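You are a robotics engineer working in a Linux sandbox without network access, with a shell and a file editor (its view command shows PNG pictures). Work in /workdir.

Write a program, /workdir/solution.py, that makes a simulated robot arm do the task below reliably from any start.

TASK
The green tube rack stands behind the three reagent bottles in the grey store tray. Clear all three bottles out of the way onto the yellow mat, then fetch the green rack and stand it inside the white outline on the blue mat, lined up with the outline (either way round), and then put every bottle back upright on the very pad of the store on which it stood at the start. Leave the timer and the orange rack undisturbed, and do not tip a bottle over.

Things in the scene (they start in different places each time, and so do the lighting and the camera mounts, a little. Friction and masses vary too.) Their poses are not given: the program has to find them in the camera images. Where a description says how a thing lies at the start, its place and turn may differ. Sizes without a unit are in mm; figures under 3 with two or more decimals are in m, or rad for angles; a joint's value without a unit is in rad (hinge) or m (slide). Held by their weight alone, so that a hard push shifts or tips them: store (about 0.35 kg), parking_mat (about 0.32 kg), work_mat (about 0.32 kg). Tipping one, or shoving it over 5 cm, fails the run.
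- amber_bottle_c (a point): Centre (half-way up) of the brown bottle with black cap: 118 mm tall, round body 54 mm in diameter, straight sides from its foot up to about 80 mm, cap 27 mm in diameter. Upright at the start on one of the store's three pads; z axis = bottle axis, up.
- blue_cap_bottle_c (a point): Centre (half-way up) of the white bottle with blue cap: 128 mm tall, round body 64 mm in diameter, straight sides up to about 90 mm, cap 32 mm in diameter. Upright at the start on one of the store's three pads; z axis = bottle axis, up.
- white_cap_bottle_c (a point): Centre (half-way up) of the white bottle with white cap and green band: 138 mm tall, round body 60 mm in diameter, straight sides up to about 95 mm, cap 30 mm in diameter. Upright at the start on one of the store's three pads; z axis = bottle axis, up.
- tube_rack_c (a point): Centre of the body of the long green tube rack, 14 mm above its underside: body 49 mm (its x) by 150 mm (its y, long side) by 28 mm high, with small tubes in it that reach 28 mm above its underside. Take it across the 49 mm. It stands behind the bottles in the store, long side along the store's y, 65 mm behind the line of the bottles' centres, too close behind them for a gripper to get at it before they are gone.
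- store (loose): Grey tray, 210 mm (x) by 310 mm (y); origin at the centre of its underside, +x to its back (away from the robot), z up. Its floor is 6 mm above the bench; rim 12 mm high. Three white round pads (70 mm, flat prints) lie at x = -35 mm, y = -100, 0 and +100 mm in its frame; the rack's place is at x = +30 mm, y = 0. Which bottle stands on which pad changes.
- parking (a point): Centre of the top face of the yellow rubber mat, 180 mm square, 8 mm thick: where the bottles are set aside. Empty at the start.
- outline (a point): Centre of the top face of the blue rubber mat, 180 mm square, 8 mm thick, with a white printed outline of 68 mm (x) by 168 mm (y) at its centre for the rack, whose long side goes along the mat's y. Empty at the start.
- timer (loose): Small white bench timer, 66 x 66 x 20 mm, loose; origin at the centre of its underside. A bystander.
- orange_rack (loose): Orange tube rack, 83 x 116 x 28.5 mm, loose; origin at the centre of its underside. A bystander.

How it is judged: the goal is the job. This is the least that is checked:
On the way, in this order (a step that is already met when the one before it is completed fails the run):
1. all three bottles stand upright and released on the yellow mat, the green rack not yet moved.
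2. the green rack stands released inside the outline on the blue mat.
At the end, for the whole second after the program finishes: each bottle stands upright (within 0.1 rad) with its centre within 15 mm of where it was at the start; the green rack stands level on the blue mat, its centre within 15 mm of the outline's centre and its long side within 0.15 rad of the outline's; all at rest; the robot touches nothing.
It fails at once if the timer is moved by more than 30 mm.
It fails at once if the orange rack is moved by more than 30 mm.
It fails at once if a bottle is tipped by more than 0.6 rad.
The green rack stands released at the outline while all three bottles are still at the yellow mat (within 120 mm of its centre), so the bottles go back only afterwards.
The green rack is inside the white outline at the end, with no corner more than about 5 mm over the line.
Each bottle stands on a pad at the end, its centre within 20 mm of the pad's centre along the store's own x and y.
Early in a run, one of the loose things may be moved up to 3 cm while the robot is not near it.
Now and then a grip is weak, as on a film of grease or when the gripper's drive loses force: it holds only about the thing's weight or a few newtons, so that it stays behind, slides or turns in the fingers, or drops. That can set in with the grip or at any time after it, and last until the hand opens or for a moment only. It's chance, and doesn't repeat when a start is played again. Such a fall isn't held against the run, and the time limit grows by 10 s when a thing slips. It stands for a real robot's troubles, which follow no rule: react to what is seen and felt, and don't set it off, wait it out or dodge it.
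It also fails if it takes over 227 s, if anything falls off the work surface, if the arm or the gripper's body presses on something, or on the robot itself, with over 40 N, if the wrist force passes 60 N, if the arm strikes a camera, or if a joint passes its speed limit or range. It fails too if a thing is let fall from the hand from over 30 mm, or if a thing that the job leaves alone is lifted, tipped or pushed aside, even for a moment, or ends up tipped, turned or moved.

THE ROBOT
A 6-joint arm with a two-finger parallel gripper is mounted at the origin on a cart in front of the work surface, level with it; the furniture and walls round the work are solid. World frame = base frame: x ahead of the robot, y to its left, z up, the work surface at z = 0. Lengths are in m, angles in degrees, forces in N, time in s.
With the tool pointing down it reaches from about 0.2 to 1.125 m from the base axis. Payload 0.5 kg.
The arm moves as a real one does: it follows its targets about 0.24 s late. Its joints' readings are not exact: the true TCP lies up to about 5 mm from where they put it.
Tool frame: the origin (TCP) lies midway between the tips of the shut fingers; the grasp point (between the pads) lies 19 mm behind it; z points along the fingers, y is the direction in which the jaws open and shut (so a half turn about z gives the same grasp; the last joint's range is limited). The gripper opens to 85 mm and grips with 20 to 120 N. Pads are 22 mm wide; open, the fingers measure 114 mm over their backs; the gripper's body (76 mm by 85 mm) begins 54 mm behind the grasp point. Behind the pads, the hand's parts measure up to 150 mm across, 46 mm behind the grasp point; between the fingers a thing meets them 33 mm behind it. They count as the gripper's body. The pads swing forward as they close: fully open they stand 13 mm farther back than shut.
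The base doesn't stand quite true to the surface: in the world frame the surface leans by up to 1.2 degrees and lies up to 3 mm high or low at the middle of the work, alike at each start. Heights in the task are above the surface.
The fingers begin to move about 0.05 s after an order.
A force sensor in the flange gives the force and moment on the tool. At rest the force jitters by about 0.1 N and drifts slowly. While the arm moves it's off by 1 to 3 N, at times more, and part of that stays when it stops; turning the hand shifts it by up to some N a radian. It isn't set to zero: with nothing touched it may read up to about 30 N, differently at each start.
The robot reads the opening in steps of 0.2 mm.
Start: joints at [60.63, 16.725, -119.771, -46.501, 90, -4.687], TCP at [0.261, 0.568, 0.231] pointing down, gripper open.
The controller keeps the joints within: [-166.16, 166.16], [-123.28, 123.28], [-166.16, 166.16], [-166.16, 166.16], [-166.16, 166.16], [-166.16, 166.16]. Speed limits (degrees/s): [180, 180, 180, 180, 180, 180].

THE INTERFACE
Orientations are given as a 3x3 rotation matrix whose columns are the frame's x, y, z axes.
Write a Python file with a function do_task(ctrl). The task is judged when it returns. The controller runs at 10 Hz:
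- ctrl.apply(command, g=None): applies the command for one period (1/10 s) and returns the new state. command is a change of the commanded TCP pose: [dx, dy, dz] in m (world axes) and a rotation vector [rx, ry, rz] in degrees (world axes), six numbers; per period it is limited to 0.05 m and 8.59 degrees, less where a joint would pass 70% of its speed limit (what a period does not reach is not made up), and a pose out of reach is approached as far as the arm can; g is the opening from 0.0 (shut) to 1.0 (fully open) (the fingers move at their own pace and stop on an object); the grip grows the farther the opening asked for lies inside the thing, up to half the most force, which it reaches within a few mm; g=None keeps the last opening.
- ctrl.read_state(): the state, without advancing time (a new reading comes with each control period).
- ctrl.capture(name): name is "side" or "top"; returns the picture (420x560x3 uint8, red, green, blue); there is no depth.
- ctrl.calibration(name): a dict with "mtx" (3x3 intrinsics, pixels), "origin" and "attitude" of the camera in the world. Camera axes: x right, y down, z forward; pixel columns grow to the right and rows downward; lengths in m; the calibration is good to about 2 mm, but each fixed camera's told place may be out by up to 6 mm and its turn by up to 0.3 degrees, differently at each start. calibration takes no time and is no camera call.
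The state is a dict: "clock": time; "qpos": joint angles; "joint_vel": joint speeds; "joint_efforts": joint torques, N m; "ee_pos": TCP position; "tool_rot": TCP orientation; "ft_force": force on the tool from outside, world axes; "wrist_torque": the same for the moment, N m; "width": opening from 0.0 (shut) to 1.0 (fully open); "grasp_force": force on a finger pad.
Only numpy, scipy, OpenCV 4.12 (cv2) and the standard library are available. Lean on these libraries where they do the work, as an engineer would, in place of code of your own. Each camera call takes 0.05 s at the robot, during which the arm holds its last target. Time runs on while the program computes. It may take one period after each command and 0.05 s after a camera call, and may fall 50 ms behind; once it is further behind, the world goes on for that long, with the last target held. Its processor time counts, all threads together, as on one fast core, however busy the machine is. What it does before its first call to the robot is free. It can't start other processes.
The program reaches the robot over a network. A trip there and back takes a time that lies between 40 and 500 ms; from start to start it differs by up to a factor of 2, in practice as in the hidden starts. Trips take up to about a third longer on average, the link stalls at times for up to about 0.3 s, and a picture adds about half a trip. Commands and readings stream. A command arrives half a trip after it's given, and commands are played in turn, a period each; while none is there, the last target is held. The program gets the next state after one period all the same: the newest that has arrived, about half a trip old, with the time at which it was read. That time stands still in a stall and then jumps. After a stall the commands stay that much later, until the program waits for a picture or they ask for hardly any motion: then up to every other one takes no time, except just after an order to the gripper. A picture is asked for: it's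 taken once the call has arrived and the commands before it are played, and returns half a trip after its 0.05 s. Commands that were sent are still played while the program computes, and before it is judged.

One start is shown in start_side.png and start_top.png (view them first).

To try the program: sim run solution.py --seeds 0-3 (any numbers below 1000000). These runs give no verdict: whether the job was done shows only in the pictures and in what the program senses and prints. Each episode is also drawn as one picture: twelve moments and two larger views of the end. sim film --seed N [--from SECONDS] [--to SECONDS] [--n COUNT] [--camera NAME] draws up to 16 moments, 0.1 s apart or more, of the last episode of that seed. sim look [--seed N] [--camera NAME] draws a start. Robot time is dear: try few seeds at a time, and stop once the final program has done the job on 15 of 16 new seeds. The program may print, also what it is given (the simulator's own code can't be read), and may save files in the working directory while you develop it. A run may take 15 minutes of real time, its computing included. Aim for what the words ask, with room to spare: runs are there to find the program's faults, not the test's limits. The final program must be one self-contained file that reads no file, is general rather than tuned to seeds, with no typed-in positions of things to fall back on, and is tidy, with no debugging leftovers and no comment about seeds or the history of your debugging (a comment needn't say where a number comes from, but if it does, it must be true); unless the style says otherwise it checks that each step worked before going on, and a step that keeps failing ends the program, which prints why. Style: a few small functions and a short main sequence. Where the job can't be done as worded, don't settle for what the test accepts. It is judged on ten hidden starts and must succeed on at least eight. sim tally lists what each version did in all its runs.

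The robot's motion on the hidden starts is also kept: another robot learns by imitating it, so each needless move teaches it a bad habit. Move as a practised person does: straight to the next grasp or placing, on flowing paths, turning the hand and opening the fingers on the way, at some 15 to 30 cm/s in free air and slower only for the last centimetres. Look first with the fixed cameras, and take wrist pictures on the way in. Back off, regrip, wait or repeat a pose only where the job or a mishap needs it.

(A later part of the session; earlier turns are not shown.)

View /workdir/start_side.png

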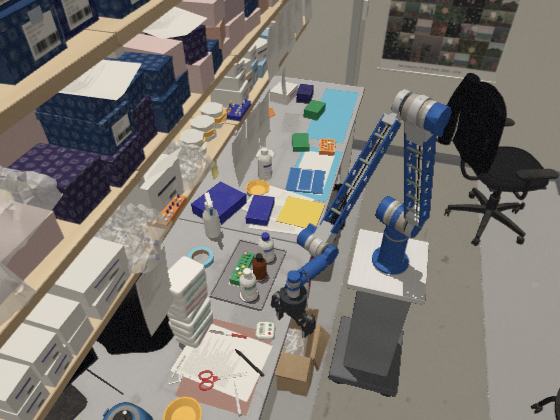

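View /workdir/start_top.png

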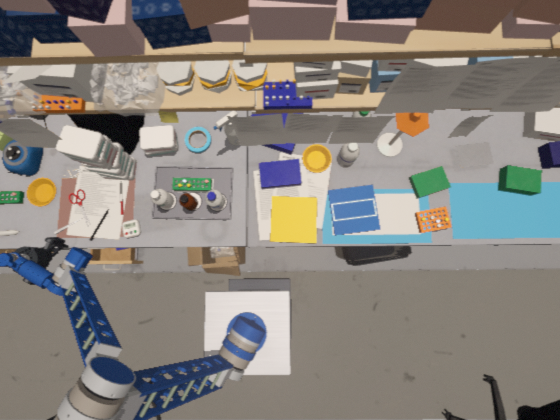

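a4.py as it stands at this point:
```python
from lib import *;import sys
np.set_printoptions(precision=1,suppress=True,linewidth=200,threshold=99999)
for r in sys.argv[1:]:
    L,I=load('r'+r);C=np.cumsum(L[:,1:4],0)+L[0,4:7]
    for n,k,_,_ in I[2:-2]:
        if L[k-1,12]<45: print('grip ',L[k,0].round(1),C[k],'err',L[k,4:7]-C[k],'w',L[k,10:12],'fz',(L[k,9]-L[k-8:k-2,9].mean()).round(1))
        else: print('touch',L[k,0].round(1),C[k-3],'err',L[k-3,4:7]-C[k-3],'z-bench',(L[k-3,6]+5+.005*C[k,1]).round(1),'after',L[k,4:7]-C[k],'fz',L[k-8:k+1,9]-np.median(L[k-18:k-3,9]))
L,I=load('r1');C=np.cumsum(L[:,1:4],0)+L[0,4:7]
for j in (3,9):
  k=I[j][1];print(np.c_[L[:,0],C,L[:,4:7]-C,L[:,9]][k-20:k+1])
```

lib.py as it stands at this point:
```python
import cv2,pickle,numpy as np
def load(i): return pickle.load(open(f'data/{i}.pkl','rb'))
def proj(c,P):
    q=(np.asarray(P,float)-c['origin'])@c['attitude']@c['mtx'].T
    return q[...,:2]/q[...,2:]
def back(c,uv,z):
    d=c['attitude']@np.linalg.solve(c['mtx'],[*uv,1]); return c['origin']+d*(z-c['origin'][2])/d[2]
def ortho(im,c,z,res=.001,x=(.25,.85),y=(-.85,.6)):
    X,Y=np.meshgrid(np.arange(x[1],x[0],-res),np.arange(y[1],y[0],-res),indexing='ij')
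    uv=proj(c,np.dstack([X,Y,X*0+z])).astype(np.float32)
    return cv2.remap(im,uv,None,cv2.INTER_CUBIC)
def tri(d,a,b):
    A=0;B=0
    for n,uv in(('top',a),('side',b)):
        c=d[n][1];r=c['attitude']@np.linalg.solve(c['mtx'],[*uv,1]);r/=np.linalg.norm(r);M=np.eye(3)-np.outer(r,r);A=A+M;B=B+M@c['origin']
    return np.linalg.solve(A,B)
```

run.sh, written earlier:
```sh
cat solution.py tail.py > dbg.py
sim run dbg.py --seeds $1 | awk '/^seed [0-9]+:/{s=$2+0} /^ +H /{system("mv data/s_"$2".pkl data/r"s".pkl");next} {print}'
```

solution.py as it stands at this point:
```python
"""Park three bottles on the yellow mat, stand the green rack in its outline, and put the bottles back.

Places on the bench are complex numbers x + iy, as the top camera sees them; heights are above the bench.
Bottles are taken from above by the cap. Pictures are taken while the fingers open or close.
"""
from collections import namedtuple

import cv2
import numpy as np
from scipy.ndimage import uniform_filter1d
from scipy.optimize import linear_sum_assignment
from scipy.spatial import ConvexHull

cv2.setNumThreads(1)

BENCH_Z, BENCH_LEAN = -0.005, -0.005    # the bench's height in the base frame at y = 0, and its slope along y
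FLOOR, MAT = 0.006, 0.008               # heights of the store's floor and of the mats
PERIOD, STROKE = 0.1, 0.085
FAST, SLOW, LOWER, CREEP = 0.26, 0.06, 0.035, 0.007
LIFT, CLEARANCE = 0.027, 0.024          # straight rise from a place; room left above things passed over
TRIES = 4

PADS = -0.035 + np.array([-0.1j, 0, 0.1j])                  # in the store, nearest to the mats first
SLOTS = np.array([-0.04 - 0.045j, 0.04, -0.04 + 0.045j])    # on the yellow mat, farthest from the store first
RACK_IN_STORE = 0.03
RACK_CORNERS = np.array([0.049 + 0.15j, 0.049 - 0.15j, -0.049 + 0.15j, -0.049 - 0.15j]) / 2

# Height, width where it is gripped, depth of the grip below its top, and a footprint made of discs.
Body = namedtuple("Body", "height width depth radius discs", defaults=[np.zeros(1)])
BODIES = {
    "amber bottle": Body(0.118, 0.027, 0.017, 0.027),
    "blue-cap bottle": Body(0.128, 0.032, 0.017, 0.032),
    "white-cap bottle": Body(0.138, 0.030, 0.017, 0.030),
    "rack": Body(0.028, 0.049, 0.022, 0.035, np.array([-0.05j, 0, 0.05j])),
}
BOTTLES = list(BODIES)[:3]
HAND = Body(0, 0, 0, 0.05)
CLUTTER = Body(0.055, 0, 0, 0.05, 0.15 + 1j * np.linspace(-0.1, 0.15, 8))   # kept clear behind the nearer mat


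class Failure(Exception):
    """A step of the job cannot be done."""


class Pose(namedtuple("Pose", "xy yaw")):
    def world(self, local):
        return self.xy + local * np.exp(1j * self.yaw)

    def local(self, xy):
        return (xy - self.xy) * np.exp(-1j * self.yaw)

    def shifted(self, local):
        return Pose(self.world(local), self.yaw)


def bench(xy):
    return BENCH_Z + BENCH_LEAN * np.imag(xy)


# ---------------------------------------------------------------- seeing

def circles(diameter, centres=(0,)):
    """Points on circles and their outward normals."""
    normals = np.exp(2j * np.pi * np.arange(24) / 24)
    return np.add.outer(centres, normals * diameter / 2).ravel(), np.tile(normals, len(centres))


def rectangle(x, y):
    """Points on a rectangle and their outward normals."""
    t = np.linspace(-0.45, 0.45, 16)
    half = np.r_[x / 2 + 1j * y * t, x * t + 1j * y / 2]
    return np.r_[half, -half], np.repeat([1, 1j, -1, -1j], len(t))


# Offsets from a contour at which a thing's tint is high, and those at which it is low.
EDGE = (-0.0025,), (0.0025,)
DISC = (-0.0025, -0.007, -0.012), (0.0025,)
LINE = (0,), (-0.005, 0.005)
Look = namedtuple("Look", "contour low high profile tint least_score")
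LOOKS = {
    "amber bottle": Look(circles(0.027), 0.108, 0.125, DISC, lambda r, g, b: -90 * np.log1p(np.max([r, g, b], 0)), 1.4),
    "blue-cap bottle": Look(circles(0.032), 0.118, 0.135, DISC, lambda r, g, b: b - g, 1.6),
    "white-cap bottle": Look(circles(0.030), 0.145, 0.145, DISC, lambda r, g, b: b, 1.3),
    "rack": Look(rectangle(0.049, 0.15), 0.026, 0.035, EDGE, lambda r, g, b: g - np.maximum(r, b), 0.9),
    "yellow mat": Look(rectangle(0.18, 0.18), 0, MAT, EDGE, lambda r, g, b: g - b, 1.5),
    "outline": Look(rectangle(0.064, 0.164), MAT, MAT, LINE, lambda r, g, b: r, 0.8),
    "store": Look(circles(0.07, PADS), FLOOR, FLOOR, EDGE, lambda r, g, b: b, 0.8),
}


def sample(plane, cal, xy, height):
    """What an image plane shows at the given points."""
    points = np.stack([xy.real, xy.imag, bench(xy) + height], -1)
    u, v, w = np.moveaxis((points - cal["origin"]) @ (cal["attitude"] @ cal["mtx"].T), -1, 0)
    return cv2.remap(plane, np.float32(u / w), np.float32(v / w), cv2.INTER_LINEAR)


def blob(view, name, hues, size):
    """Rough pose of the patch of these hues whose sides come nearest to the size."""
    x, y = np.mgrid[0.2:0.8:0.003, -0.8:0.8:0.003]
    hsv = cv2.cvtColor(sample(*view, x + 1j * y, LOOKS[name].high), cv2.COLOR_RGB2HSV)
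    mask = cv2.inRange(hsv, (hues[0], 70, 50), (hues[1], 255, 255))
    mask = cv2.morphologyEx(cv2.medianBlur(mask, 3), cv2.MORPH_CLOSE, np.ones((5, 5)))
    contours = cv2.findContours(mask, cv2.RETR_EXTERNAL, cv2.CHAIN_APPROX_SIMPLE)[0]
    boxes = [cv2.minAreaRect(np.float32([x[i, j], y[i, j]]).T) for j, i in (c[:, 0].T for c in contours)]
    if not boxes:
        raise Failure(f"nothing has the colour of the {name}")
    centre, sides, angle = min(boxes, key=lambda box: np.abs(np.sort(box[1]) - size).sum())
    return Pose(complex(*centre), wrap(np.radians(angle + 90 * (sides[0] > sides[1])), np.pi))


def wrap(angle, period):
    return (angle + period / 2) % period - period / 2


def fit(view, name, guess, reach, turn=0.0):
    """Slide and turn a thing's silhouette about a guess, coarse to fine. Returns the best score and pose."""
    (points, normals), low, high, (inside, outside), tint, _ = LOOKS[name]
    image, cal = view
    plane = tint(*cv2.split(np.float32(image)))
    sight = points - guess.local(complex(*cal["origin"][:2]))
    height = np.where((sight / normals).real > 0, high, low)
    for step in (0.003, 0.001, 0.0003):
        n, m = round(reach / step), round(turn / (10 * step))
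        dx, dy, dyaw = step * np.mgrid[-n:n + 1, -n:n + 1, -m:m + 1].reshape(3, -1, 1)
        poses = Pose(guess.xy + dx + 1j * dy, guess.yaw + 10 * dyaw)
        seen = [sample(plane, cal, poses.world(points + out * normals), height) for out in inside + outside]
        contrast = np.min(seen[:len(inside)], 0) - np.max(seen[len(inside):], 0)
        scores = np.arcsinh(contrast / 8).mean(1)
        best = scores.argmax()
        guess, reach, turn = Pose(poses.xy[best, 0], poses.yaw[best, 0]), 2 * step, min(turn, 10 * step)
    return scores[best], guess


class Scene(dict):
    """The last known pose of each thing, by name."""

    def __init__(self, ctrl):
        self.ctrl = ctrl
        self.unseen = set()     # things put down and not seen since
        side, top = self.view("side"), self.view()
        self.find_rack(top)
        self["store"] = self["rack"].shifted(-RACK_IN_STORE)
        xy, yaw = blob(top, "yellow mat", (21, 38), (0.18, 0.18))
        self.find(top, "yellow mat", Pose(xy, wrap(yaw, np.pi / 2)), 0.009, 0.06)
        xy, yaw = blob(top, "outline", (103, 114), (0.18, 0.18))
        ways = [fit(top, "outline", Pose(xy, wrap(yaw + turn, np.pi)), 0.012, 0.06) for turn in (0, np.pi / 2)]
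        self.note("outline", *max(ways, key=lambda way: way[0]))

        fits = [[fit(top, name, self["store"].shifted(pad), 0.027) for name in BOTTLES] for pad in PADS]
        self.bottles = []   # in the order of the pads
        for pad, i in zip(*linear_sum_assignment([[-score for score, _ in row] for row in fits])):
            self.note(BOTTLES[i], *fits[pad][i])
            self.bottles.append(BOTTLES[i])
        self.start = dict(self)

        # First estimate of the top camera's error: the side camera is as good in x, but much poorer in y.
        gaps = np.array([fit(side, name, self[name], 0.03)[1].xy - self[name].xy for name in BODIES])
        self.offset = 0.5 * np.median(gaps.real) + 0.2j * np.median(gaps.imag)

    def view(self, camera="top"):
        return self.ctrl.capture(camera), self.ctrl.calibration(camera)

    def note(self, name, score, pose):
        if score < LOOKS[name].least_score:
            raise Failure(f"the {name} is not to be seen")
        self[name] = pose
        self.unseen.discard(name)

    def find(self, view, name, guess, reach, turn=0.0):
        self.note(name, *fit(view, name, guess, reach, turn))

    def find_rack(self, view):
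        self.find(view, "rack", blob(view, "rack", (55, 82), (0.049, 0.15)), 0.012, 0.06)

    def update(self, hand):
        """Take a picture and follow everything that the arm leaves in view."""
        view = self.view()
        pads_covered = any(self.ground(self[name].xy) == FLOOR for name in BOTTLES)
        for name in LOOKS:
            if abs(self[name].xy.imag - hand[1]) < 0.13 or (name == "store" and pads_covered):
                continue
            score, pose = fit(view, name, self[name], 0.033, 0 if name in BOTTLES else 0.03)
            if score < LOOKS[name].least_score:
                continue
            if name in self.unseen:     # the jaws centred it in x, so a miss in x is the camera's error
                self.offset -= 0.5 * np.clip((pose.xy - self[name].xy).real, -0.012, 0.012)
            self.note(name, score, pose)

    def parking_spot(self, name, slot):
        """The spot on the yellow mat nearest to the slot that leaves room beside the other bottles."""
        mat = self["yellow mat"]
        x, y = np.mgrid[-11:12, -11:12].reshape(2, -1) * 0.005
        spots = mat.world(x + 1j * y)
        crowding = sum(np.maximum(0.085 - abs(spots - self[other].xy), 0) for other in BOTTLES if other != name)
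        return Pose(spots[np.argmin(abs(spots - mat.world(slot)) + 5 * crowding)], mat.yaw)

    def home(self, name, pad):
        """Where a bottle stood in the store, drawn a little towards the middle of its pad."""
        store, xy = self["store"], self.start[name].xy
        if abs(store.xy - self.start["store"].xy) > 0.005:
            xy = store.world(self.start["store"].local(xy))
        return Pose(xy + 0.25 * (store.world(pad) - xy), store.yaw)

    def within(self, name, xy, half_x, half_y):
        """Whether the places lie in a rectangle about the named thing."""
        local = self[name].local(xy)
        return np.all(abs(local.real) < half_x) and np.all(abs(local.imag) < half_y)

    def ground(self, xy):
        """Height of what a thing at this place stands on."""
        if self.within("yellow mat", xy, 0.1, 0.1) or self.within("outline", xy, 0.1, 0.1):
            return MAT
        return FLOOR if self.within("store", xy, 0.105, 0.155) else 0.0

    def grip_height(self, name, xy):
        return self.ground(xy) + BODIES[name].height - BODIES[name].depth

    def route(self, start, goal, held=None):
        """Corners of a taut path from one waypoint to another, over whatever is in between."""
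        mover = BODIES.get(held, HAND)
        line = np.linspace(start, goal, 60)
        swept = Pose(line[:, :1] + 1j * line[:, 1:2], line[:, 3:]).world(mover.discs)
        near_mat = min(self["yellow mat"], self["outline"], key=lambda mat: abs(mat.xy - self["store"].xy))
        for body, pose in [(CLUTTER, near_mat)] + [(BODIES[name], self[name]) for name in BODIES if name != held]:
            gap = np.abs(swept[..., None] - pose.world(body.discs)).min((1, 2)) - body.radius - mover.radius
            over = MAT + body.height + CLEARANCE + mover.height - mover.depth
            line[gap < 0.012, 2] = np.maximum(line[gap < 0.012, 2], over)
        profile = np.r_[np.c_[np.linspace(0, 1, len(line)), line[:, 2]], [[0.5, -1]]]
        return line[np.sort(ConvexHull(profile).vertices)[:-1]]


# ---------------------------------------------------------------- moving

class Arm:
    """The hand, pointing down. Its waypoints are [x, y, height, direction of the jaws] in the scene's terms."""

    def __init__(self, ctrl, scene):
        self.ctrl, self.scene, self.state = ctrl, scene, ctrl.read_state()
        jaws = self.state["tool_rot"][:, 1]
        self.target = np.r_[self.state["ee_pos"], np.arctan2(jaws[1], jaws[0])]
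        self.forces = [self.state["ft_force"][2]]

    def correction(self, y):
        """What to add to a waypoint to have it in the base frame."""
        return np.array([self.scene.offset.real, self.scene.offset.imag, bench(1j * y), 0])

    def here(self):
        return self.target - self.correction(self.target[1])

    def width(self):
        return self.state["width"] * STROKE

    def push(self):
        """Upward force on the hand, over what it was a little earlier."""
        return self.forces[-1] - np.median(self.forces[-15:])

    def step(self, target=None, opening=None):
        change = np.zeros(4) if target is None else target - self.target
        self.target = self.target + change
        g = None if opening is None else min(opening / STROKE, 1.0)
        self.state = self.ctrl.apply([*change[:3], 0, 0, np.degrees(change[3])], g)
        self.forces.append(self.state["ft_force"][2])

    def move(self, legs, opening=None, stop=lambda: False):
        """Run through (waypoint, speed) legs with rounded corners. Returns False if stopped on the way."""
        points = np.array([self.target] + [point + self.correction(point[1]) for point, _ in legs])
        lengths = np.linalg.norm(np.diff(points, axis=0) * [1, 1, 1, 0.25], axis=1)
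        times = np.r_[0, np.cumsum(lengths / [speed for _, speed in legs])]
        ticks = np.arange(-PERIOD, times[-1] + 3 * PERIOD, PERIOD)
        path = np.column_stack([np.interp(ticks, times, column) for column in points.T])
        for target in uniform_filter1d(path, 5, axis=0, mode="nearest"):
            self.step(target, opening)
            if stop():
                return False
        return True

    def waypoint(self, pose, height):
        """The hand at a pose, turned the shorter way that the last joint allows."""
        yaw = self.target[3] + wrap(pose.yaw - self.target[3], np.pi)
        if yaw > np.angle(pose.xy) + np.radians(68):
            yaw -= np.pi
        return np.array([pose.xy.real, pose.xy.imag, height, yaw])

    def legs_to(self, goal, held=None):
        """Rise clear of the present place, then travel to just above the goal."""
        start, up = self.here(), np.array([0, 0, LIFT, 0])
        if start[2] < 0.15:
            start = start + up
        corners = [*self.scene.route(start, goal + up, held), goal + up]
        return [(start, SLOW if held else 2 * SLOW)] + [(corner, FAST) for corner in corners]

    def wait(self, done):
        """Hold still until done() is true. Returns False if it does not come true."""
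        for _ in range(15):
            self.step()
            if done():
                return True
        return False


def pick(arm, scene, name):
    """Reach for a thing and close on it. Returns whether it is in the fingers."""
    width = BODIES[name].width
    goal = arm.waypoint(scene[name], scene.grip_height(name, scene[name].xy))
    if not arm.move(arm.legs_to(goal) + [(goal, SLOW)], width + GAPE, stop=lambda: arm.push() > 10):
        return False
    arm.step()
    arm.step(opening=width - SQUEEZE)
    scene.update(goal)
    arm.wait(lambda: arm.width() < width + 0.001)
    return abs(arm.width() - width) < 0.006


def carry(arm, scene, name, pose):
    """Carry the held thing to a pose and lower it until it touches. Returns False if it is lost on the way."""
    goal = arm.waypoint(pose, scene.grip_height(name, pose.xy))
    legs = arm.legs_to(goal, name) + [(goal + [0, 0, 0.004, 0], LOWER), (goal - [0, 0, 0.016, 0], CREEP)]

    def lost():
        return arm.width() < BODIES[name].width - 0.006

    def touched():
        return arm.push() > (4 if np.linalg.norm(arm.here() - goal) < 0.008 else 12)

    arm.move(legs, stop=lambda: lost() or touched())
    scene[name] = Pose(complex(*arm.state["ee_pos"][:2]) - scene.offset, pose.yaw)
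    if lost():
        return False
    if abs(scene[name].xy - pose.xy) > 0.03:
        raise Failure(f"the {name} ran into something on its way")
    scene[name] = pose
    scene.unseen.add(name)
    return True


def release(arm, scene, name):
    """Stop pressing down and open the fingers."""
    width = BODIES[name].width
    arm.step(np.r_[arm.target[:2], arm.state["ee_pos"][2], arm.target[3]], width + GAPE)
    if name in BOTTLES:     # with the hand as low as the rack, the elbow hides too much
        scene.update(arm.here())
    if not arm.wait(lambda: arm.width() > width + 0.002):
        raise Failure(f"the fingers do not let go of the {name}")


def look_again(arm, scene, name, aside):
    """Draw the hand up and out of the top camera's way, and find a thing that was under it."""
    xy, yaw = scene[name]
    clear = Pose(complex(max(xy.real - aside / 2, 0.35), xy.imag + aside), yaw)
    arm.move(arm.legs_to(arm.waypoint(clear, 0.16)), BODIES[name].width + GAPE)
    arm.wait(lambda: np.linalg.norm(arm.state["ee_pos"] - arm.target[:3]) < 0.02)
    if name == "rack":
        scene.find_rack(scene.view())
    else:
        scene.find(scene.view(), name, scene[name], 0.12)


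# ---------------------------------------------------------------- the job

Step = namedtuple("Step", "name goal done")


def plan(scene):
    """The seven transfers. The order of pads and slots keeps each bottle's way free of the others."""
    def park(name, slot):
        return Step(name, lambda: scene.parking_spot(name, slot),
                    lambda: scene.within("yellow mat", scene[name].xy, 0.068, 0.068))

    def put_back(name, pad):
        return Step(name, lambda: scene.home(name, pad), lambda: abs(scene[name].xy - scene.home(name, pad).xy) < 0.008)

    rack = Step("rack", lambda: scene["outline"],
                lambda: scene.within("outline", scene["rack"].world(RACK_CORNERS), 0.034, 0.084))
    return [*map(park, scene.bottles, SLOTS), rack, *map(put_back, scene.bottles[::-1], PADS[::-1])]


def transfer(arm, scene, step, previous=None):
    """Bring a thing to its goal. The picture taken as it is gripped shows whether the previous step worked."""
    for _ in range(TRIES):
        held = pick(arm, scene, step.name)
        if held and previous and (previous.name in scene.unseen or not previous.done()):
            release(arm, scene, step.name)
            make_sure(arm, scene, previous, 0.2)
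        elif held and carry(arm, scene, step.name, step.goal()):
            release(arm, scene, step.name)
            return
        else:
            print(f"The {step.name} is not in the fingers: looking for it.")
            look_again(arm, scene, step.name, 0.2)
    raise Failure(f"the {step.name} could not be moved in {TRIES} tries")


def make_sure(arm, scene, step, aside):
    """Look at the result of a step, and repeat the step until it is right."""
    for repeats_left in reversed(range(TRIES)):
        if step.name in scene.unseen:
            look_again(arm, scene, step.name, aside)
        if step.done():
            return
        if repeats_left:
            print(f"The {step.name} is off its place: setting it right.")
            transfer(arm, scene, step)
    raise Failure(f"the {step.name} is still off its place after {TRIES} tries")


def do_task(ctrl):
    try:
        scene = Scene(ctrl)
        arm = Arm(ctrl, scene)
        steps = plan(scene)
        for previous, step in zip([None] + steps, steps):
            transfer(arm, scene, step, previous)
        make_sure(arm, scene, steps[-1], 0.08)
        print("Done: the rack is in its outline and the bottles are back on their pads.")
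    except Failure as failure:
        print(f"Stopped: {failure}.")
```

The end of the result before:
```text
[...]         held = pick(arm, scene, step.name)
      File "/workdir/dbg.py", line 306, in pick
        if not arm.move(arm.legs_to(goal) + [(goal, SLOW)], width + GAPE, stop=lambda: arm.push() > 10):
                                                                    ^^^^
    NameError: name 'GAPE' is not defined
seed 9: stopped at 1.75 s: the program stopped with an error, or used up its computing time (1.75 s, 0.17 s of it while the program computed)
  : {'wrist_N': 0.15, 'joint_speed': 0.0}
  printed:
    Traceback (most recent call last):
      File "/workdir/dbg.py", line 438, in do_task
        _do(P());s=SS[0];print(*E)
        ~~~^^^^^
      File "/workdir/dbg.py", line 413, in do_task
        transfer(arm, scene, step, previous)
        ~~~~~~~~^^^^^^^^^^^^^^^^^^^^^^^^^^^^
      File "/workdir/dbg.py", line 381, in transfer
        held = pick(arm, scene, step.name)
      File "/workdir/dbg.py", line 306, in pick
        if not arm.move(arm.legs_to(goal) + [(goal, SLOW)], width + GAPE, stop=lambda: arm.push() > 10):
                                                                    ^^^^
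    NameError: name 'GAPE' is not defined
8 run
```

```bash
cd /workdir; sed -i 's/^TRIES = 4/GAPE, SQUEEZE = 0.036, 0.008            # how much wider and narrower than a thing the fingers are set\nTRIES = 4/' solution.py
sed -i "s/{print}'/{print}' | grep -v drawn | sed 's\/peaks (.*limit)\/\/'/" run.sh; bash run.sh 2-5
```

```text
seed 2: ran (99.22 s, 1.67 s of it while the program computed)
  : {'wrist_N': 20.14, 'joint_speed': 0.24}
  printed:
    t=4.3 moved outline (9.6,27.3) 0.0 2.4
    The white-cap bottle is off its place: setting it right.
    The white-cap bottle is not in the fingers: looking for it.
    t=65.3 moved white-cap bottle (113.7,115.6) 0.0 2.23
    The white-cap bottle is off its place: setting it right.
    The white-cap bottle is not in the fingers: looking for it.
    t=77.3 moved white-cap bottle (113.7,111.0) 0.0 2.22
    The white-cap bottle is off its place: setting it right.
    The white-cap bottle is not in the fingers: looking for it.
    t=89.4 moved white-cap bottle (114.7,111.3) 0.0 2.15
    Stopped: the white-cap bottle is still off its place after 4 tries.
    whit(3.3,-6.7)2.2 ambe(1.0,-4.3)2.2 blue(-1.3,-6.4)2.7 rack(7.3,-7.3)2.6 blue(2.0,5.7)2.5 ambe(3.7,3.0)2.2 whit(-110.6,-110.7)2.2 whit(-110.6,-110.7)2.2 whit(-111.0,-111.0)2.0 whit(-110.6,-111.0)1.8
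    END whit(-109.1,-114.8)pad(-108.1,-107.3) ambe(3.7,3.4)pad(1.3,0.6) blue(2.3,5.4)pad(0.8,6.7) rack (8.0,-6.6) -0.5 off (-6.9,3.3) ymat -0.13
seed 3: ran (59.66 s, 1.04 s of it while the program computed)
  : {'wrist_N': 17.84, 'joint_speed': 0.25}
  printed:
    t=11.7 moved yellow mat (-20.3,0.7) 0.0 2.84
    Done: the rack is in its outline and the bottles are back on their pads.
    ambe(1.7,-3.3)2.1 whit(1.7,-3.7)2.2 blue(0.0,-4.3)2.8 rack(3.3,-3.3)2.6 blue(3.3,4.6)2.5 whit(1.0,3.3)2.2 ambe(1.0,2.0)2.3
    END ambe(1.5,1.8)pad(-0.4,2.7) whit(3.0,5.1)pad(-5.1,-1.9) blue(5.9,5.7)pad(-4.6,1.4) rack (3.4,-3.2) -0.7 off (-4.7,-0.4) ymat -0.16
seed 4: ran (7.07 s, 0.22 s of it while the program computed)
  : {'wrist_N': 11.72, 'joint_speed': 0.22}
  printed:
    Stopped: the blue-cap bottle ran into something on its way.
    
    END blue(0.3,0.3)pad(-0.1,1.3) ambe(0.0,0.0)pad(-6.7,9.0) whit(0.0,0.3)pad(-1.3,-0.1) rack (84.2,429.0) -2.5 off (1.3,1.6) ymat -0.42
seed 5: ran (68.88 s, 1.02 s of it while the program computed)
  : {'wrist_N': 23.49, 'joint_speed': 0.23}
  printed:
    t=4.3 moved yellow mat (19.0,-13.7) 0.2 2.9
    Done: the rack is in its outline and the bottles are back on their pads.
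    ambe(-2.3,-2.0)2.3 blue(-1.7,-8.0)2.9 whit(-2.0,-5.0)2.5 rack(5.0,-1.3)2.8 whit(3.4,3.7)2.3 blue(4.3,5.7)2.5 ambe(2.0,0.3)2.3
    END ambe(6.8,-1.6)pad(-13.1,4.8) blue(4.4,5.3)pad(3.3,7.2) whit(3.8,3.7)pad(1.8,3.9) rack (5.1,-1.4) -0.1 off (-3.3,1.0) ymat -0.36
4 run
```

```bash
cd /workdir; sed -i '/^L,I=load(.r1/,$d' a4.py; python3 a4.py 2 5; python3 -c "
from lib import *
np.set_printoptions(precision=1,suppress=True,linewidth=200,threshold=99999)
L,I=load('r4');print(L[-24:,:14])
L,I=load('r2');k=I[9][1];C=np.cumsum(L[:,1:4],0)+L[0,4:7];print(np.c_[L[:,0],C,L[:,4:7]-C,L[:,7:12]][k-12:k+12])
ims=[ortho(im,c,0,.001,(.31,.62),(-.2,.55))[:310,:750] for n,k,im,c in [I[0+1],I[15],I[-1]]]+[ortho(*load(r)[1][k][2:],0,.001,(.31,.62),(-.2,.55))[:310,:750] for r,k in (('r3',-3),('r5',1),('r5',-3))]
cv2.imwrite('t.png',np.hstack([np.vstack(ims[:3]),np.vstack(ims[3:])])[...,::-1])"
```

View /workdir/t.png

```text
grip  4.4 [438.  126.  121.4] err [0.2 0.2 1.1] w [27.8 58.6] fz 3.0
touch 8.8 [ 395.1 -171.   121.6] err [ 0.4 -0.2  4.9] z-bench 130.6 after [-1.4  0.8 -3.5] fz [ 0.1  0.   0.2 -0.2 -0.5  3.6  8.9 11.   0.9]
grip  12.2 [448.5 207.8 101. ] err [1.  0.5 1.4] w [24.8 57.6] fz 1.4
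touch 16.5 [ 475.2 -129.5  103.2] err [ 1.  -0.2  4.7] z-bench 112.2 after [-0.6  0.2 -2.9] fz [-0.6 -0.2  0.5  0.1  0.3 -0.2  5.1  9.   1.5]
grip  20.2 [454.9 311.7 110.5] err [2.3 1.4 2.6] w [29.7 58.7] fz 6.1
touch 24.5 [397.  -81.1 114.2] err [0.  0.3 5. ] z-bench 123.8 after [-1.3  0.5 -3.2] fz [ 0.   0.4  0.1  0.1  0.4  0.2  6.7 12.7  2.6]
grip  27.8 [514.1 206.5   6. ] err [0.6 0.3 1.4] w [46.1 62.1] fz 4.4
grip  37.1 [396.4 -87.5 114.4] err [ 0.3 -0.1  1.3] w [29.9 58.5] fz 4.0
touch 42.2 [451.6 311.4 105. ] err [0.7 0.5 5.6] z-bench 117.2 after [-1.3  0.2 -4.1] fz [-0.2 -0.2  0.5 -0.1  0.3  3.5  6.7 10.5  2.8]
grip  46.0 [ 472.7 -133.2  104.7] err [ 0.4 -0.1  1.4] w [24.8 58.4] fz 3.0
touch 50.6 [442.9 208.5  96.8] err [0.4 0.3 4.4] z-bench 107.2 after [-0.8  0.2 -3.1] fz [-0.3 -0.4  0.   1.  -0.1  2.8  7.6 11.3  2.3]
grip  54.1 [ 392.2 -177.7  124.9] err [ 0.4 -0.2  1.2] w [27.8 58.8] fz 3.3
touch 58.5 [431.5 122.2 117.5] err [0.2 0.1 4.7] z-bench 127.8 after [-1.3  0.1 -3.7] fz [-1.1  0.   0.3  0.5  0.4  0.2  5.7 10.5  2.6]
grip  60.5 [389.7 197.4 180.6] err [2.  4.6 0.8] w [66.1  0. ] fz 0.4
grip  63.0 [320.9  11.5 116. ] err [0.1 0.1 0.7] w [22.  0.] fz -0.0
grip  65.4 [346.9 208.  180.3] err [-3.9  3.1  1.1] w [66.1  0. ] fz -0.4
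grip  67.5 [434.6 127.1 121.4] err [0.7 0.3 1.4] w [27.6 59. ] fz 3.6
touch 70.6 [431.5 122.2 118.6] err [0.4 0.2 4.2] z-bench 128.4 after [-1.2 -0.1 -3.4] fz [-0.2  0.5  0.2 -0.6  0.2  3.7  7.5 11.3  2.4]
grip  72.5 [389.7 197.4 180.6] err [2.  4.7 0.8] w [66.1  0. ] fz 0.9
grip  75.0 [320.9  11.5 116. ] err [0.1 0.1 0.7] w [22.  0.] fz 0.0
grip  77.4 [346.8 207.9 180.3] err [-3.8  3.3  1.1] w [66.1  0. ] fz -1.2
grip  79.6 [434.6 122.5 121.4] err [0.6 0.3 1.2] w [27.6 59.1] fz 3.2
touch 82.7 [431.5 122.2 118.5] err [0.1 0.  4.2] z-bench 128.3 after [-1.1 -0.2 -3.3] fz [ 0.6 -0.4 -0.3  0.2 -0.3  0.3  7.8  9.5  2.1]
grip  84.6 [389.7 197.4 180.6] err [2.  4.6 0.7] w [66.1  0. ] fz -0.2
grip  87.1 [320.5  11.2 116. ] err [0.1 0.1 0.7] w [22.  0.] fz 0.7
grip  89.5 [346.8 207.6 180.3] err [-3.8  3.3  1.1] w [66.1  0. ] fz 0.2
grip  91.7 [435.2 122.5 121.4] err [0.6 0.2 1.2] w [27.6 59.1] fz 2.8
touch 95.0 [431.5 122.2 118.6] err [ 0.2 -0.1  4.2] z-bench 128.4 after [-1.2 -0.4 -2.6] fz [ 0.1  0.3  0.1 -0.1  0.3 -0.3  6.8 11.4  2.3]
[[  2.1  11.8 -22.3  -4.4 350.1 404.  198.2  -4.6  -0.2  -0.1  67.9   0.   68.  -29.6]
 [  2.2  11.8 -22.3  -4.4 362.  381.8 193.8  -7.2  -0.1  -1.   67.9   0.   68.  -33.3]
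 [  2.3  11.8 -22.3  -4.4 375.7 355.9 188.7  -7.   -0.2  -2.5  67.9   0.   68.  -37.8]
 [  2.4  11.8 -22.3  -4.4 387.5 333.6 184.8  -4.6  -1.2  -2.7  67.9   0.   68.  -41.6]
 [  2.5  10.2 -19.2  -7.1 397.5 315.2 182.3  -5.3  -1.3  -0.7  67.9   0.   68.  -44.8]
 [  2.6   7.8 -14.8  -7.4 410.5 291.2 180.1  -6.2  -0.5  -2.5  67.9   0.   68.  -49.1]
 [  2.7   5.5 -10.3  -7.7 423.6 267.3 176.5  -5.   -0.8  -0.5  67.9   0.   68.  -53.4]
 [  2.8   3.1  -5.8  -8.  435.  246.  171.7  -6.6  -1.3  -0.9  67.9   0.   68.  -57.1]
 [  2.9   0.7  -1.4  -8.4 445.8 225.4 165.1  -6.4  -0.   -1.2  67.9   0.   68.  -60.7]
 [  3.    0.    0.   -5.3 453.9 209.7 158.2  -5.7  -0.1  -2.2  67.9   0.   68.  -63.4]
 [  3.1   0.    0.   -4.1 459.5 198.9 151.4  -5.   -0.9  -1.9  67.9   0.   68.  -65.3]
 [  3.2   0.    0.   -2.9 463.4 190.5 142.1  -3.8  -1.4  -0.6  67.9   0.   68.  -66.7]
 [  3.3   0.    0.   -1.7 464.6 186.5 133.7  -4.2  -1.1  -1.1  67.9   0.   68.  -67.4]
 [  3.4   0.    0.   -0.5 464.9 184.5 126.6  -4.   -0.4  -1.1  67.9   0.   68.  -67.8]
 [  3.5   0.    0.    0.  465.  183.5 120.7  -4.5  -1.3  -2.2  67.9   0.   -1.  -68. ]
 [  3.6   0.    0.    0.  465.  183.  116.3  -4.7  -1.2  -1.1  67.9   0.   24.  -68. ]
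 [  4.    0.    0.    0.  465.2 182.5 111.9  -5.3  -0.7  -1.6  35.    0.   -1.  -68.1]
 [  4.2   0.    0.    0.  465.6 182.7 112.2  -6.8  -1.7   2.4  29.7  59.2  -1.  -68.1]
 [  4.3   0.    0.    1.2 465.6 182.7 112.3  -7.   -1.    2.6  29.7  59.2  -1.  -68.1]
 [  4.4   0.    0.    2.4 465.6 182.7 112.3  -7.   -0.9   2.6  29.7  59.2  -1.  -68.1]
 [  4.5   0.    0.    3.6 465.6 182.7 112.3  -6.7  -1.    2.5  29.7  59.2  -1.  -68.1]
 [  4.6   0.    0.    4.8 465.6 182.7 112.2  -6.6  -1.    2.6  29.7  59.2  -1.  -68.1]
 [  4.7  -0.1  -2.6   5.4 465.6 182.7 112.2  -6.1  -1.1   4.9  29.7  59.4  -1.  -68.1]
 [  4.8  -0.4  -7.8   4.3 465.4 182.6 112.2  -5.8  -1.2  11.6  29.7  60.1  -1.  -68.1]]
[[  35.3  406.3 -119.1  160.9   50.5 -164.1  -14.3    0.    -2.2   -7.7   67.9    0. ]
 [  35.5  401.5 -103.8  154.8   46.6 -150.8    1.9   -1.3    0.5   -7.8   67.9    0. ]
 [  35.6  398.2  -93.4  147.6   42.7 -137.6   14.6   -1.3   -1.3   -7.    67.9    0. ]
 [  35.6  396.5  -88.   139.2   37.1 -120.6   25.5    0.2   -0.1   -6.6   67.9    0. ]
 [  35.8  396.4  -87.5  129.6   28.1  -92.3   36.4    0.2   -2.3   -7.4   67.9    0. ]
 [  35.9  396.4  -87.5  124.1   21.4  -70.6   41.6    1.1   -0.8   -5.3   67.9    0. ]
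 [  36.   396.4  -87.5  119.9   14.2  -47.8   42.9   -0.8   -1.2   -7.6   67.9    0. ]
 [  36.   396.4  -87.5  116.9    9.5  -33.2   42.3   -1.5   -1.4   -7.7   67.9    0. ]
 [  36.1  396.4  -87.5  115.1    6.   -19.7   40.8   -0.4   -0.1   -7.3   67.9    0. ]
 [  36.3  396.4  -87.5  114.4    3.    -9.7   33.8   -1.3   -0.8   -7.    67.9    0. ]
 [  36.4  396.4  -87.5  114.4    1.5   -5.3   26.2   -0.3   -0.5   -6.9   67.9    0. ]
 [  36.4  396.4  -87.5  114.4    1.2   -4.3   23.3   -0.5   -2.1   -8.    67.9    0. ]
 [  37.1  396.4  -87.5  114.4    0.3   -0.1    1.3   -1.2   -0.9   -3.    29.9   58.5]
 [  37.2  396.4  -87.5  115.6    0.3   -0.1    0.1   -1.3   -1.2   -2.6   29.9   58.5]
 [  37.3  396.4  -87.5  118.     0.4   -0.2   -2.4   -3.4   -0.8    2.5   29.9   59.2]
 [  37.4  396.4  -87.5  121.6    0.4   -0.2   -6.    -3.6   -0.3    2.9   29.9   59.3]
 [  37.5  396.4  -87.5  126.4    0.5   -0.2  -10.8   -2.9   -0.8    1.6   29.9   59.2]
 [  37.6  396.7  -84.9  131.8    0.1   -2.7  -16.2   -2.3   -0.6    2.    29.9   59.1]
 [  37.6  397.8  -77.2  135.9   -1.   -10.5  -20.3   -2.8   -0.9    1.8   29.9   59.1]
 [  37.8  399.6  -64.4  138.8   -5.   -22.5  -23.     2.1   -2.    -7.1   29.9   58.8]
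 [  37.9  402.1  -46.4  140.4  -10.3  -39.5  -22.    -1.    -1.1   -9.1   29.9   59. ]
 [  38.   405.3  -23.2  140.8  -12.4  -63.   -19.1   -0.2   -1.7   -8.8   29.9   59. ]
 [  38.1  408.9    2.5  140.6  -14.5  -88.4  -15.4   -0.4   -1.9  -10.2   29.9   59. ]
 [  38.2  412.4   28.3  140.3  -17.  -112.6  -11.8   -0.5   -1.3  -10.8   29.9   59. ]]
Traceback (most recent call last):
  File "/workdir/a4.py", line 6, in <module>
    if L[k-1,12]<45: print('grip ',L[k,0].round(1),C[k],'err',L[k,4:7]-C[k],'w',L[k,10:12],'fz',(L[k,9]-L[k-8:k-2,9].mean()).round(1))
                                   ~^^^^^
IndexError: index 818 is out of bounds for axis 0 with size 818
```

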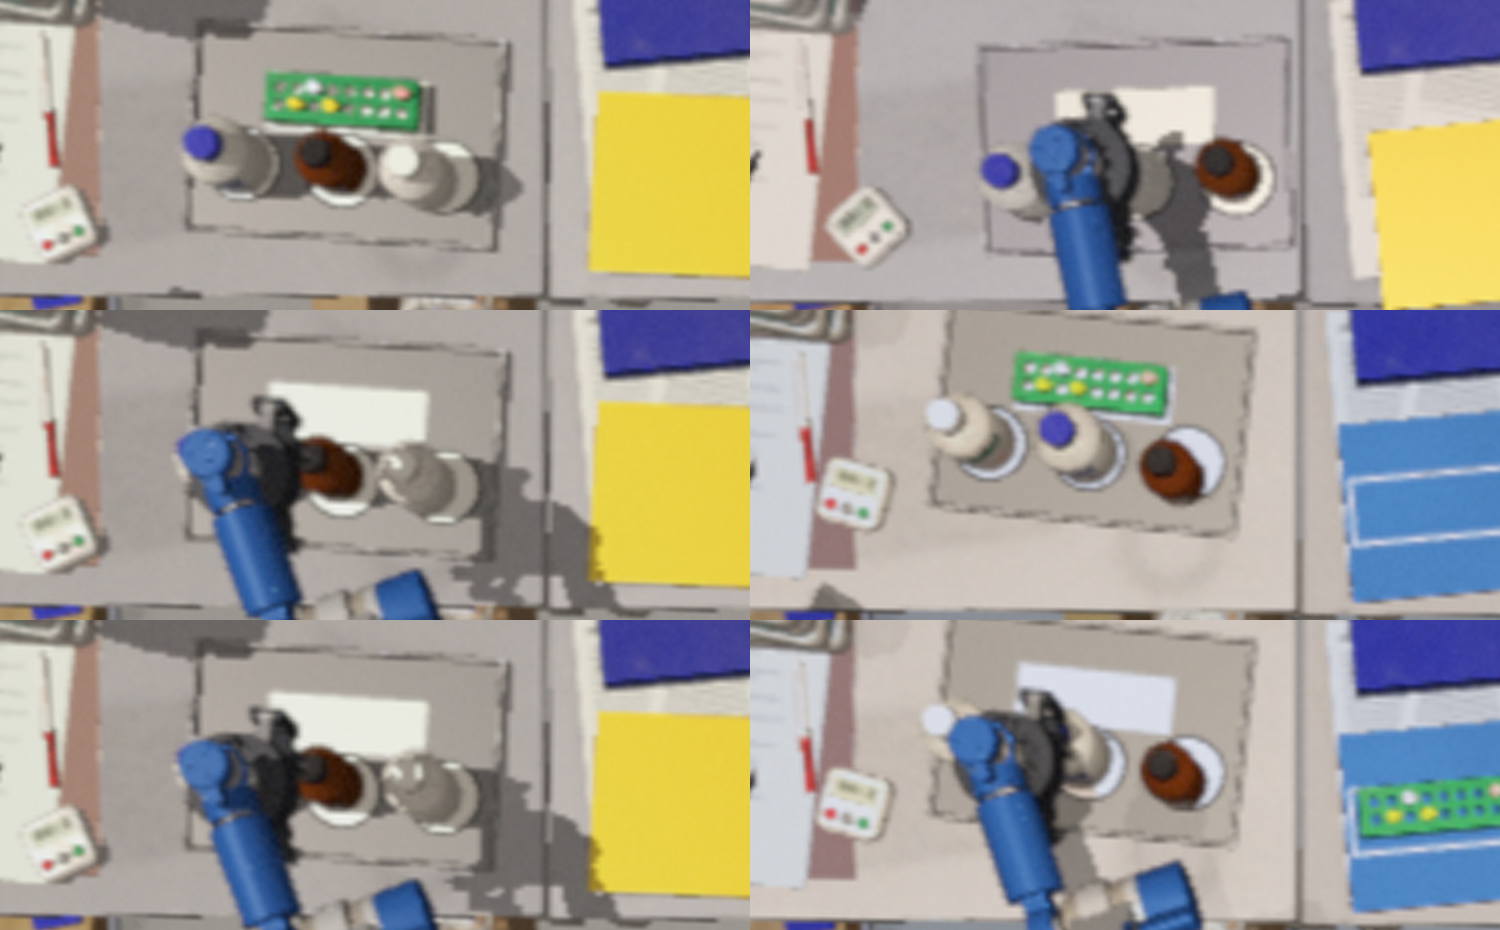

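```bash
cd /workdir; cat > a6.py <<'E'
from lib import *;import sys
from solution import *
np.set_printoptions(precision=1,suppress=True,linewidth=200,threshold=99999)
for r in sys.argv[1:]:
    L,I=load('r'+r);C=np.cumsum(L[:,1:4],0)+L[0,4:7]
    k=[i for i in range(1,len(L)) if L[i-1,11]>30 and L[i,11]<30 and L[i,6]<40][0]
    print(r);print(np.c_[L[:,0],C,L[:,4:7]-C,L[:,7:12]][k-9:k+3])
E
python3 a6.py 2 3 5
cat > a7.py <<'E'
from lib import *
from solution import *
# scale of known things in the top camera, and straightness of the bench edge
for r in (0,1,2,3,5):
    I=load(f'r{r}')[1];v=I[7][2:];R=blob(v,'rack',(55,82),(.049,.15));_,P=fit(v,'store',R.shifted(-.03),.012,.06)
    LOOKS['p']=LOOKS['store']._replace(contour=circles(.07))
    p=[fit(v,'p',P.shifted(q),.006)[1].xy for q in PADS];print(r,np.round(abs(np.diff(p))*1e3,1),np.round(P.local(fit(v,'rack',R,.01,.06)[1].xy)*1e3,1))
ys=np.arange(-1.0,.45,.1);T=[]
for i in range(16):
    v=load(i)['top'];row=[]
    for y in ys:
        o=ortho(*v,-.005,.0005,(.295,.335),(y-.02,y+.02)).astype(float)[...,2].mean(1)
        row.append(335-.5*np.argmin(np.gradient(o)))
    T.append(row)
print(np.round(ys,1));print(np.median(T,0))
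E
python3 a7.py
```

```text
2
[[  32.5  506.4 -438.4   10.4    0.2    0.4    7.5   -0.9   -1.2   -7.6   46.1   61.5]
 [  32.6  506.4 -438.4    9.7    0.1    0.3    6.2   -0.5   -1.5   -7.9   46.1   61.5]
 [  32.6  506.4 -438.4    9.     0.1    0.2    5.8   -0.9   -1.8   -8.1   46.1   61.5]
 [  32.8  506.4 -438.4    8.3    0.4   -0.1    6.    -1.    -1.    -4.3   46.1   61.9]
 [  32.9  506.4 -438.4    7.6    0.8   -0.5    6.5   -1.2   -0.3   -2.1   46.1   62.2]
 [  32.9  506.4 -438.4   14.1    1.    -0.7   -0.1   -1.1   -0.4    0.2   46.1   62.4]
 [  33.1  506.4 -438.4   14.1    1.5   -1.3   -0.1   -2.     0.7    4.    46.1   62.9]
 [  33.1  506.4 -438.4   14.1    1.7   -1.4   -0.1   -2.3    1.1    4.7   46.1   63. ]
 [  33.3  506.4 -438.4   14.1    2.2   -1.9   -0.1   -2.8    1.4    8.1   46.1   63.4]
 [  33.4  506.4 -438.4   14.1    2.4   -2.3   -0.3    1.    -2.3   -5.    47.8    3.7]
 [  33.5  506.4 -438.4   14.1    1.8   -1.6   -2.2   -0.4   -0.9   -7.7   61.7    0. ]
 [  33.6  506.4 -438.4   16.5    1.2   -1.    -5.1   -0.1   -1.5   -6.9   75.6    0. ]]
3
[[  31.3  467.4 -412.3   12.5   -0.     0.5    6.7    2.2    0.7   -0.6   46.4   61.5]
 [  31.4  467.4 -412.3   11.8   -0.     0.3    5.1    1.9    0.5   -0.7   46.4   61.5]
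 [  31.5  467.4 -412.3   11.1    0.     0.2    4.4    2.3    0.7   -0.8   46.4   61.5]
 [  31.6  467.4 -412.3   10.4    0.     0.1    3.8    2.4    0.3   -0.2   46.4   61.5]
 [  31.7  467.4 -412.3    9.7    0.1    0.     3.9    1.7    0.5    1.3   46.4   61.7]
 [  31.8  467.4 -412.3    9.     0.4   -0.2    4.3    1.6   -0.     3.5   46.4   62. ]
 [  31.9  467.4 -412.3    8.3    1.    -0.6    4.8    1.3    1.     6.6   46.4   62.4]
 [  32.   467.4 -412.3   13.2    1.3   -0.9   -0.1    1.1    2.3    9.4   46.4   62.7]
 [  32.1  467.4 -412.3   13.2    1.6   -1.2   -0.1    0.6    3.4   12.4   46.4   63.1]
 [  32.2  467.4 -412.3   13.2    1.3   -1.    -1.3    1.6    1.4   -0.4   53.3    0. ]
 [  32.3  467.4 -412.3   15.6    1.3   -1.    -3.9    1.9    0.     0.5   66.6    0. ]
 [  32.4  467.4 -412.3   20.4    0.7   -0.3   -9.4    1.6   -0.    -0.1   80.9    0. ]]
5
[[  35.9  427.5 -132.2   10.4    0.1    0.5    6.4    0.6   -6.3   -2.    46.4   61.5]
 [  36.   427.5 -132.2    9.7   -0.1    0.4    5.     0.5   -6.8   -1.9   46.4   61.5]
 [  36.1  427.5 -132.2    9.    -0.2    0.4    4.5    0.7   -6.3   -1.5   46.4   61.5]
 [  36.2  427.5 -132.2    8.3   -0.2    0.3    4.     0.5   -6.4   -1.6   46.4   61.5]
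 [  36.3  427.5 -132.2    7.6   -0.2    0.2    4.     0.9   -6.     0.2   46.4   61.6]
 [  36.4  427.5 -132.2    6.9    0.1    0.1    4.4   -0.9   -5.6    6.8   46.4   62.5]
 [  36.5  427.5 -132.2   11.3    0.3   -0.    -0.    -2.    -4.5   11.7   46.4   63.1]
 [  36.6  427.5 -132.2   11.3    0.8   -0.2   -0.    -4.    -4.3   18.6   46.4   63.9]
 [  36.7  427.5 -132.2   11.3    1.1   -0.4   -0.    -4.9   -3.6   22.9   46.4   64.5]
 [  36.8  427.5 -132.2   11.3    0.6   -0.2   -1.3   -0.    -7.2   -0.8   60.5    0. ]
 [  36.9  427.5 -132.2   13.7   -0.4    0.3   -4.5    0.    -7.2   -1.4   74.4    0. ]
 [  37.   427.5 -132.2   18.5   -1.1    0.6   -9.8   -0.3   -7.    -1.3   84.6    0. ]]
0 [100.3 100. ] (30.4-0.4j)
1 [ 99.7 100.3] (29.5-0.6j)
2 [100.3 100.3] (30.4-0.2j)
3 [100.3  99. ] (29.7-1j)
5 [99.7 99.8] (30-0j)
[-1.  -0.9 -0.8 -0.7 -0.6 -0.5 -0.4 -0.3 -0.2 -0.1 -0.   0.1  0.2  0.3
  0.4]
[318.25 319.75 318.25 319.25 316.75 316.5  316.25 318.75 318.25 318.
 319.   321.75 320.5  322.25 321.5 ]
```

```bash
cd /workdir; python3 - <<'E'
s=open('solution.py').read()
def rep(a,b):
    global s
    assert s.count(a)==1,a
    s=s.replace(a,b)
rep("BENCH_Z, BENCH_LEAN = -0.005, -0.005    # the bench's height in the base frame at y = 0, and its slope along y",
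    "BENCH_Z, LEAN = -0.0104, 0.012 - 0.006j  # the bench's plane in the base frame: height at the origin, slope in x and y")
rep("return BENCH_Z + BENCH_LEAN * np.imag(xy)","return BENCH_Z + LEAN.real * xy.real + LEAN.imag * xy.imag")
rep('''    points = np.stack([xy.real, xy.imag, bench''','''    xy = xy - LEAN * height
    points = np.stack([xy.real, xy.imag, bench''')
rep("self.unseen = set()     # things put down and not seen since","self.unseen = {}    # things put down and not seen since, with how far along y they were carried")
rep("self.unseen.discard(name)","self.unseen.pop(name, None)")
rep("0.2j * np.median(gaps.imag)\n","0.2j * np.median(gaps.imag)\n        self.stretch = 0.0\n")
rep('''            if name in self.unseen:     # the jaws centred it in x, so a miss in x is the camera's error
                self.offset -= 0.5 * np.clip((pose.xy - self[name].xy).real, -0.012, 0.012)
            self.note(name, score, pose)
''','''            if name in self.unseen:
                self.learn(pose.xy - self[name].xy, self.unseen[name])
            self.note(name, score, pose)

    def learn(self, miss, carried):
        """Match camera and arm from a placing's miss. The jaws centre a thing in x; in y only the way carried counts."""
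        if abs(miss) < 0.016:
            self.offset -= 0.5 * miss.real
            self.stretch -= 0.3 * miss.imag * carried / (carried ** 2 + 0.01)

    def correction(self, point):
        """What to add to a waypoint to have it in the base frame."""
        x, y = point[:2]
        return np.array([self.offset.real, self.offset.imag + self.stretch * y, bench(complex(x, y)), 0])
''')
a=s.index('    def correction(self, y)');b=s.index('    def here(')
s=s[:a]+s[b:]
rep("self.correction(self.target[1])","self.scene.correction(self.target)")
rep("self.correction(point[1])","self.scene.correction(point)")
rep('''        return arm.push() > (4 if np.linalg.norm(arm.here() - goal) < 0.008 else 12)
''','''        dx, dy, dz, _ = arm.here() - goal
        return arm.push() > (30 if np.hypot(dx, dy) > 0.001 else 8 if dz > 0.006 else 3)
''')
rep('''    scene[name] = Pose(complex(*arm.state["ee_pos"][:2]) - scene.offset, pose.yaw)
    if lost():
        return False
    if abs(scene[name].xy - pose.xy) > 0.03:
        raise Failure(f"the {name} ran into something on its way")
    scene[name] = pose
    scene.unseen.add(name)
''','''    reached = complex(*arm.state["ee_pos"][:2]) - scene.offset
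    if lost():
        scene[name] = Pose(reached, pose.yaw)
        return False
    if abs(reached - pose.xy) > 0.03:
        raise Failure(f"the {name} ran into something on its way")
    scene.unseen[name] = (pose.xy - scene[name].xy).imag
    scene[name] = pose
''')
rep("scene.home(name, pad).xy) < 0.008","scene.home(name, pad).xy) < 0.009")
open('solution.py','w').write(s)
E
cat > a8.py <<'E'
from lib import *
from solution import *
g=lambda c:f'({c.real*1e3:.0f},{c.imag*1e3:.0f})'
I=load('r2')[1]
for k in (1,15,17,-1): s,p=fit(I[k][2:],'white-cap bottle',Pose(.438+.122j,0),.033);print(k,round(s,2),g(p.xy))
for r,k in (('r2',17),('r2',15),('r3',-3),('r5',-3),('r0',8),('r1',12)):
  v=load(r)[1][k][2:]
  for n in BOTTLES:
    f=[fit(v,n,Pose(x+1j*y,0),.048) for x in(.385,.48) for y in np.arange(-.6,.45,.09)]
    f={g(p.xy):round(float(s),2) for s,p in sorted(f,key=lambda t:-t[0])[:5]};print(r,k,n[:5],f)
E
python3 a8.py
```

```text
1 2.29 (439,122)
15 0.94 (470,144)
17 2.22 (444,123)
-1 1.13 (473,113)
r2 17 amber {'(452,208)': 2.16, '(437,242)': 1.96, '(348,249)': 1.51, '(434,175)': 1.45, '(435,174)': 1.44}
r2 17 blue- {'(459,313)': 2.45, '(435,-641)': 1.41, '(529,-484)': 1.3, '(396,317)': 1.21}
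r2 17 white {'(444,123)': 2.22, '(509,-103)': 1.91, '(441,126)': 1.86, '(365,-223)': 1.66}
r2 15 amber {'(493,232)': 1.87, '(430,177)': 1.56, '(437,173)': 1.45, '(437,48)': 1.14}
r2 15 blue- {'(435,-641)': 1.4, '(529,-484)': 1.27, '(460,313)': 1.21, '(332,119)': 1.17, '(425,-341)': 1.16}
r2 15 white {'(509,-103)': 1.91, '(365,-223)': 1.66, '(367,-625)': 1.66, '(392,209)': 1.59}
r3 -3 amber {'(443,65)': 2.3, '(399,160)': 1.81, '(399,158)': 1.75, '(489,160)': 1.41}
r3 -3 blue- {'(433,264)': 2.52, '(488,-457)': 1.28}
r3 -3 white {'(490,195)': 2.3, '(462,129)': 1.8, '(466,79)': 1.64, '(365,-568)': 1.63, '(348,-71)': 1.63}
r5 -3 amber {'(455,118)': 2.32, '(418,226)': 1.64, '(509,218)': 1.63, '(425,96)': 1.24, '(488,-627)': 1.13}
r5 -3 blue- {'(494,-432)': 1.46, '(466,-638)': 1.43, '(336,-290)': 1.41, '(481,287)': 1.4, '(339,-290)': 1.38}
r5 -3 white {'(492,315)': 2.2, '(461,184)': 1.73, '(455,72)': 1.71, '(355,-597)': 1.58}
r0 8 amber {'(407,-371)': 2.4, '(529,159)': 1.51, '(352,-69)': 1.32, '(488,230)': 1.29}
r0 8 blue- {'(487,-418)': 2.85, '(407,-369)': 2.13, '(443,66)': 1.66, '(444,65)': 1.65}
r0 8 white {'(381,-581)': 1.94, '(407,-462)': 1.74, '(432,239)': 1.63}
r1 12 amber {'(389,-239)': 2.15, '(463,-208)': 1.62, '(514,-172)': 1.5, '(339,-109)': 1.26, '(428,-184)': 1.22}
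r1 12 blue- {'(428,336)': 2.49, '(428,337)': 2.49, '(392,-242)': 2.04}
r1 12 white {'(358,-176)': 1.94, '(536,431)': 1.89, '(390,-651)': 1.78, '(459,-625)': 1.52, '(498,-250)': 1.45}
```

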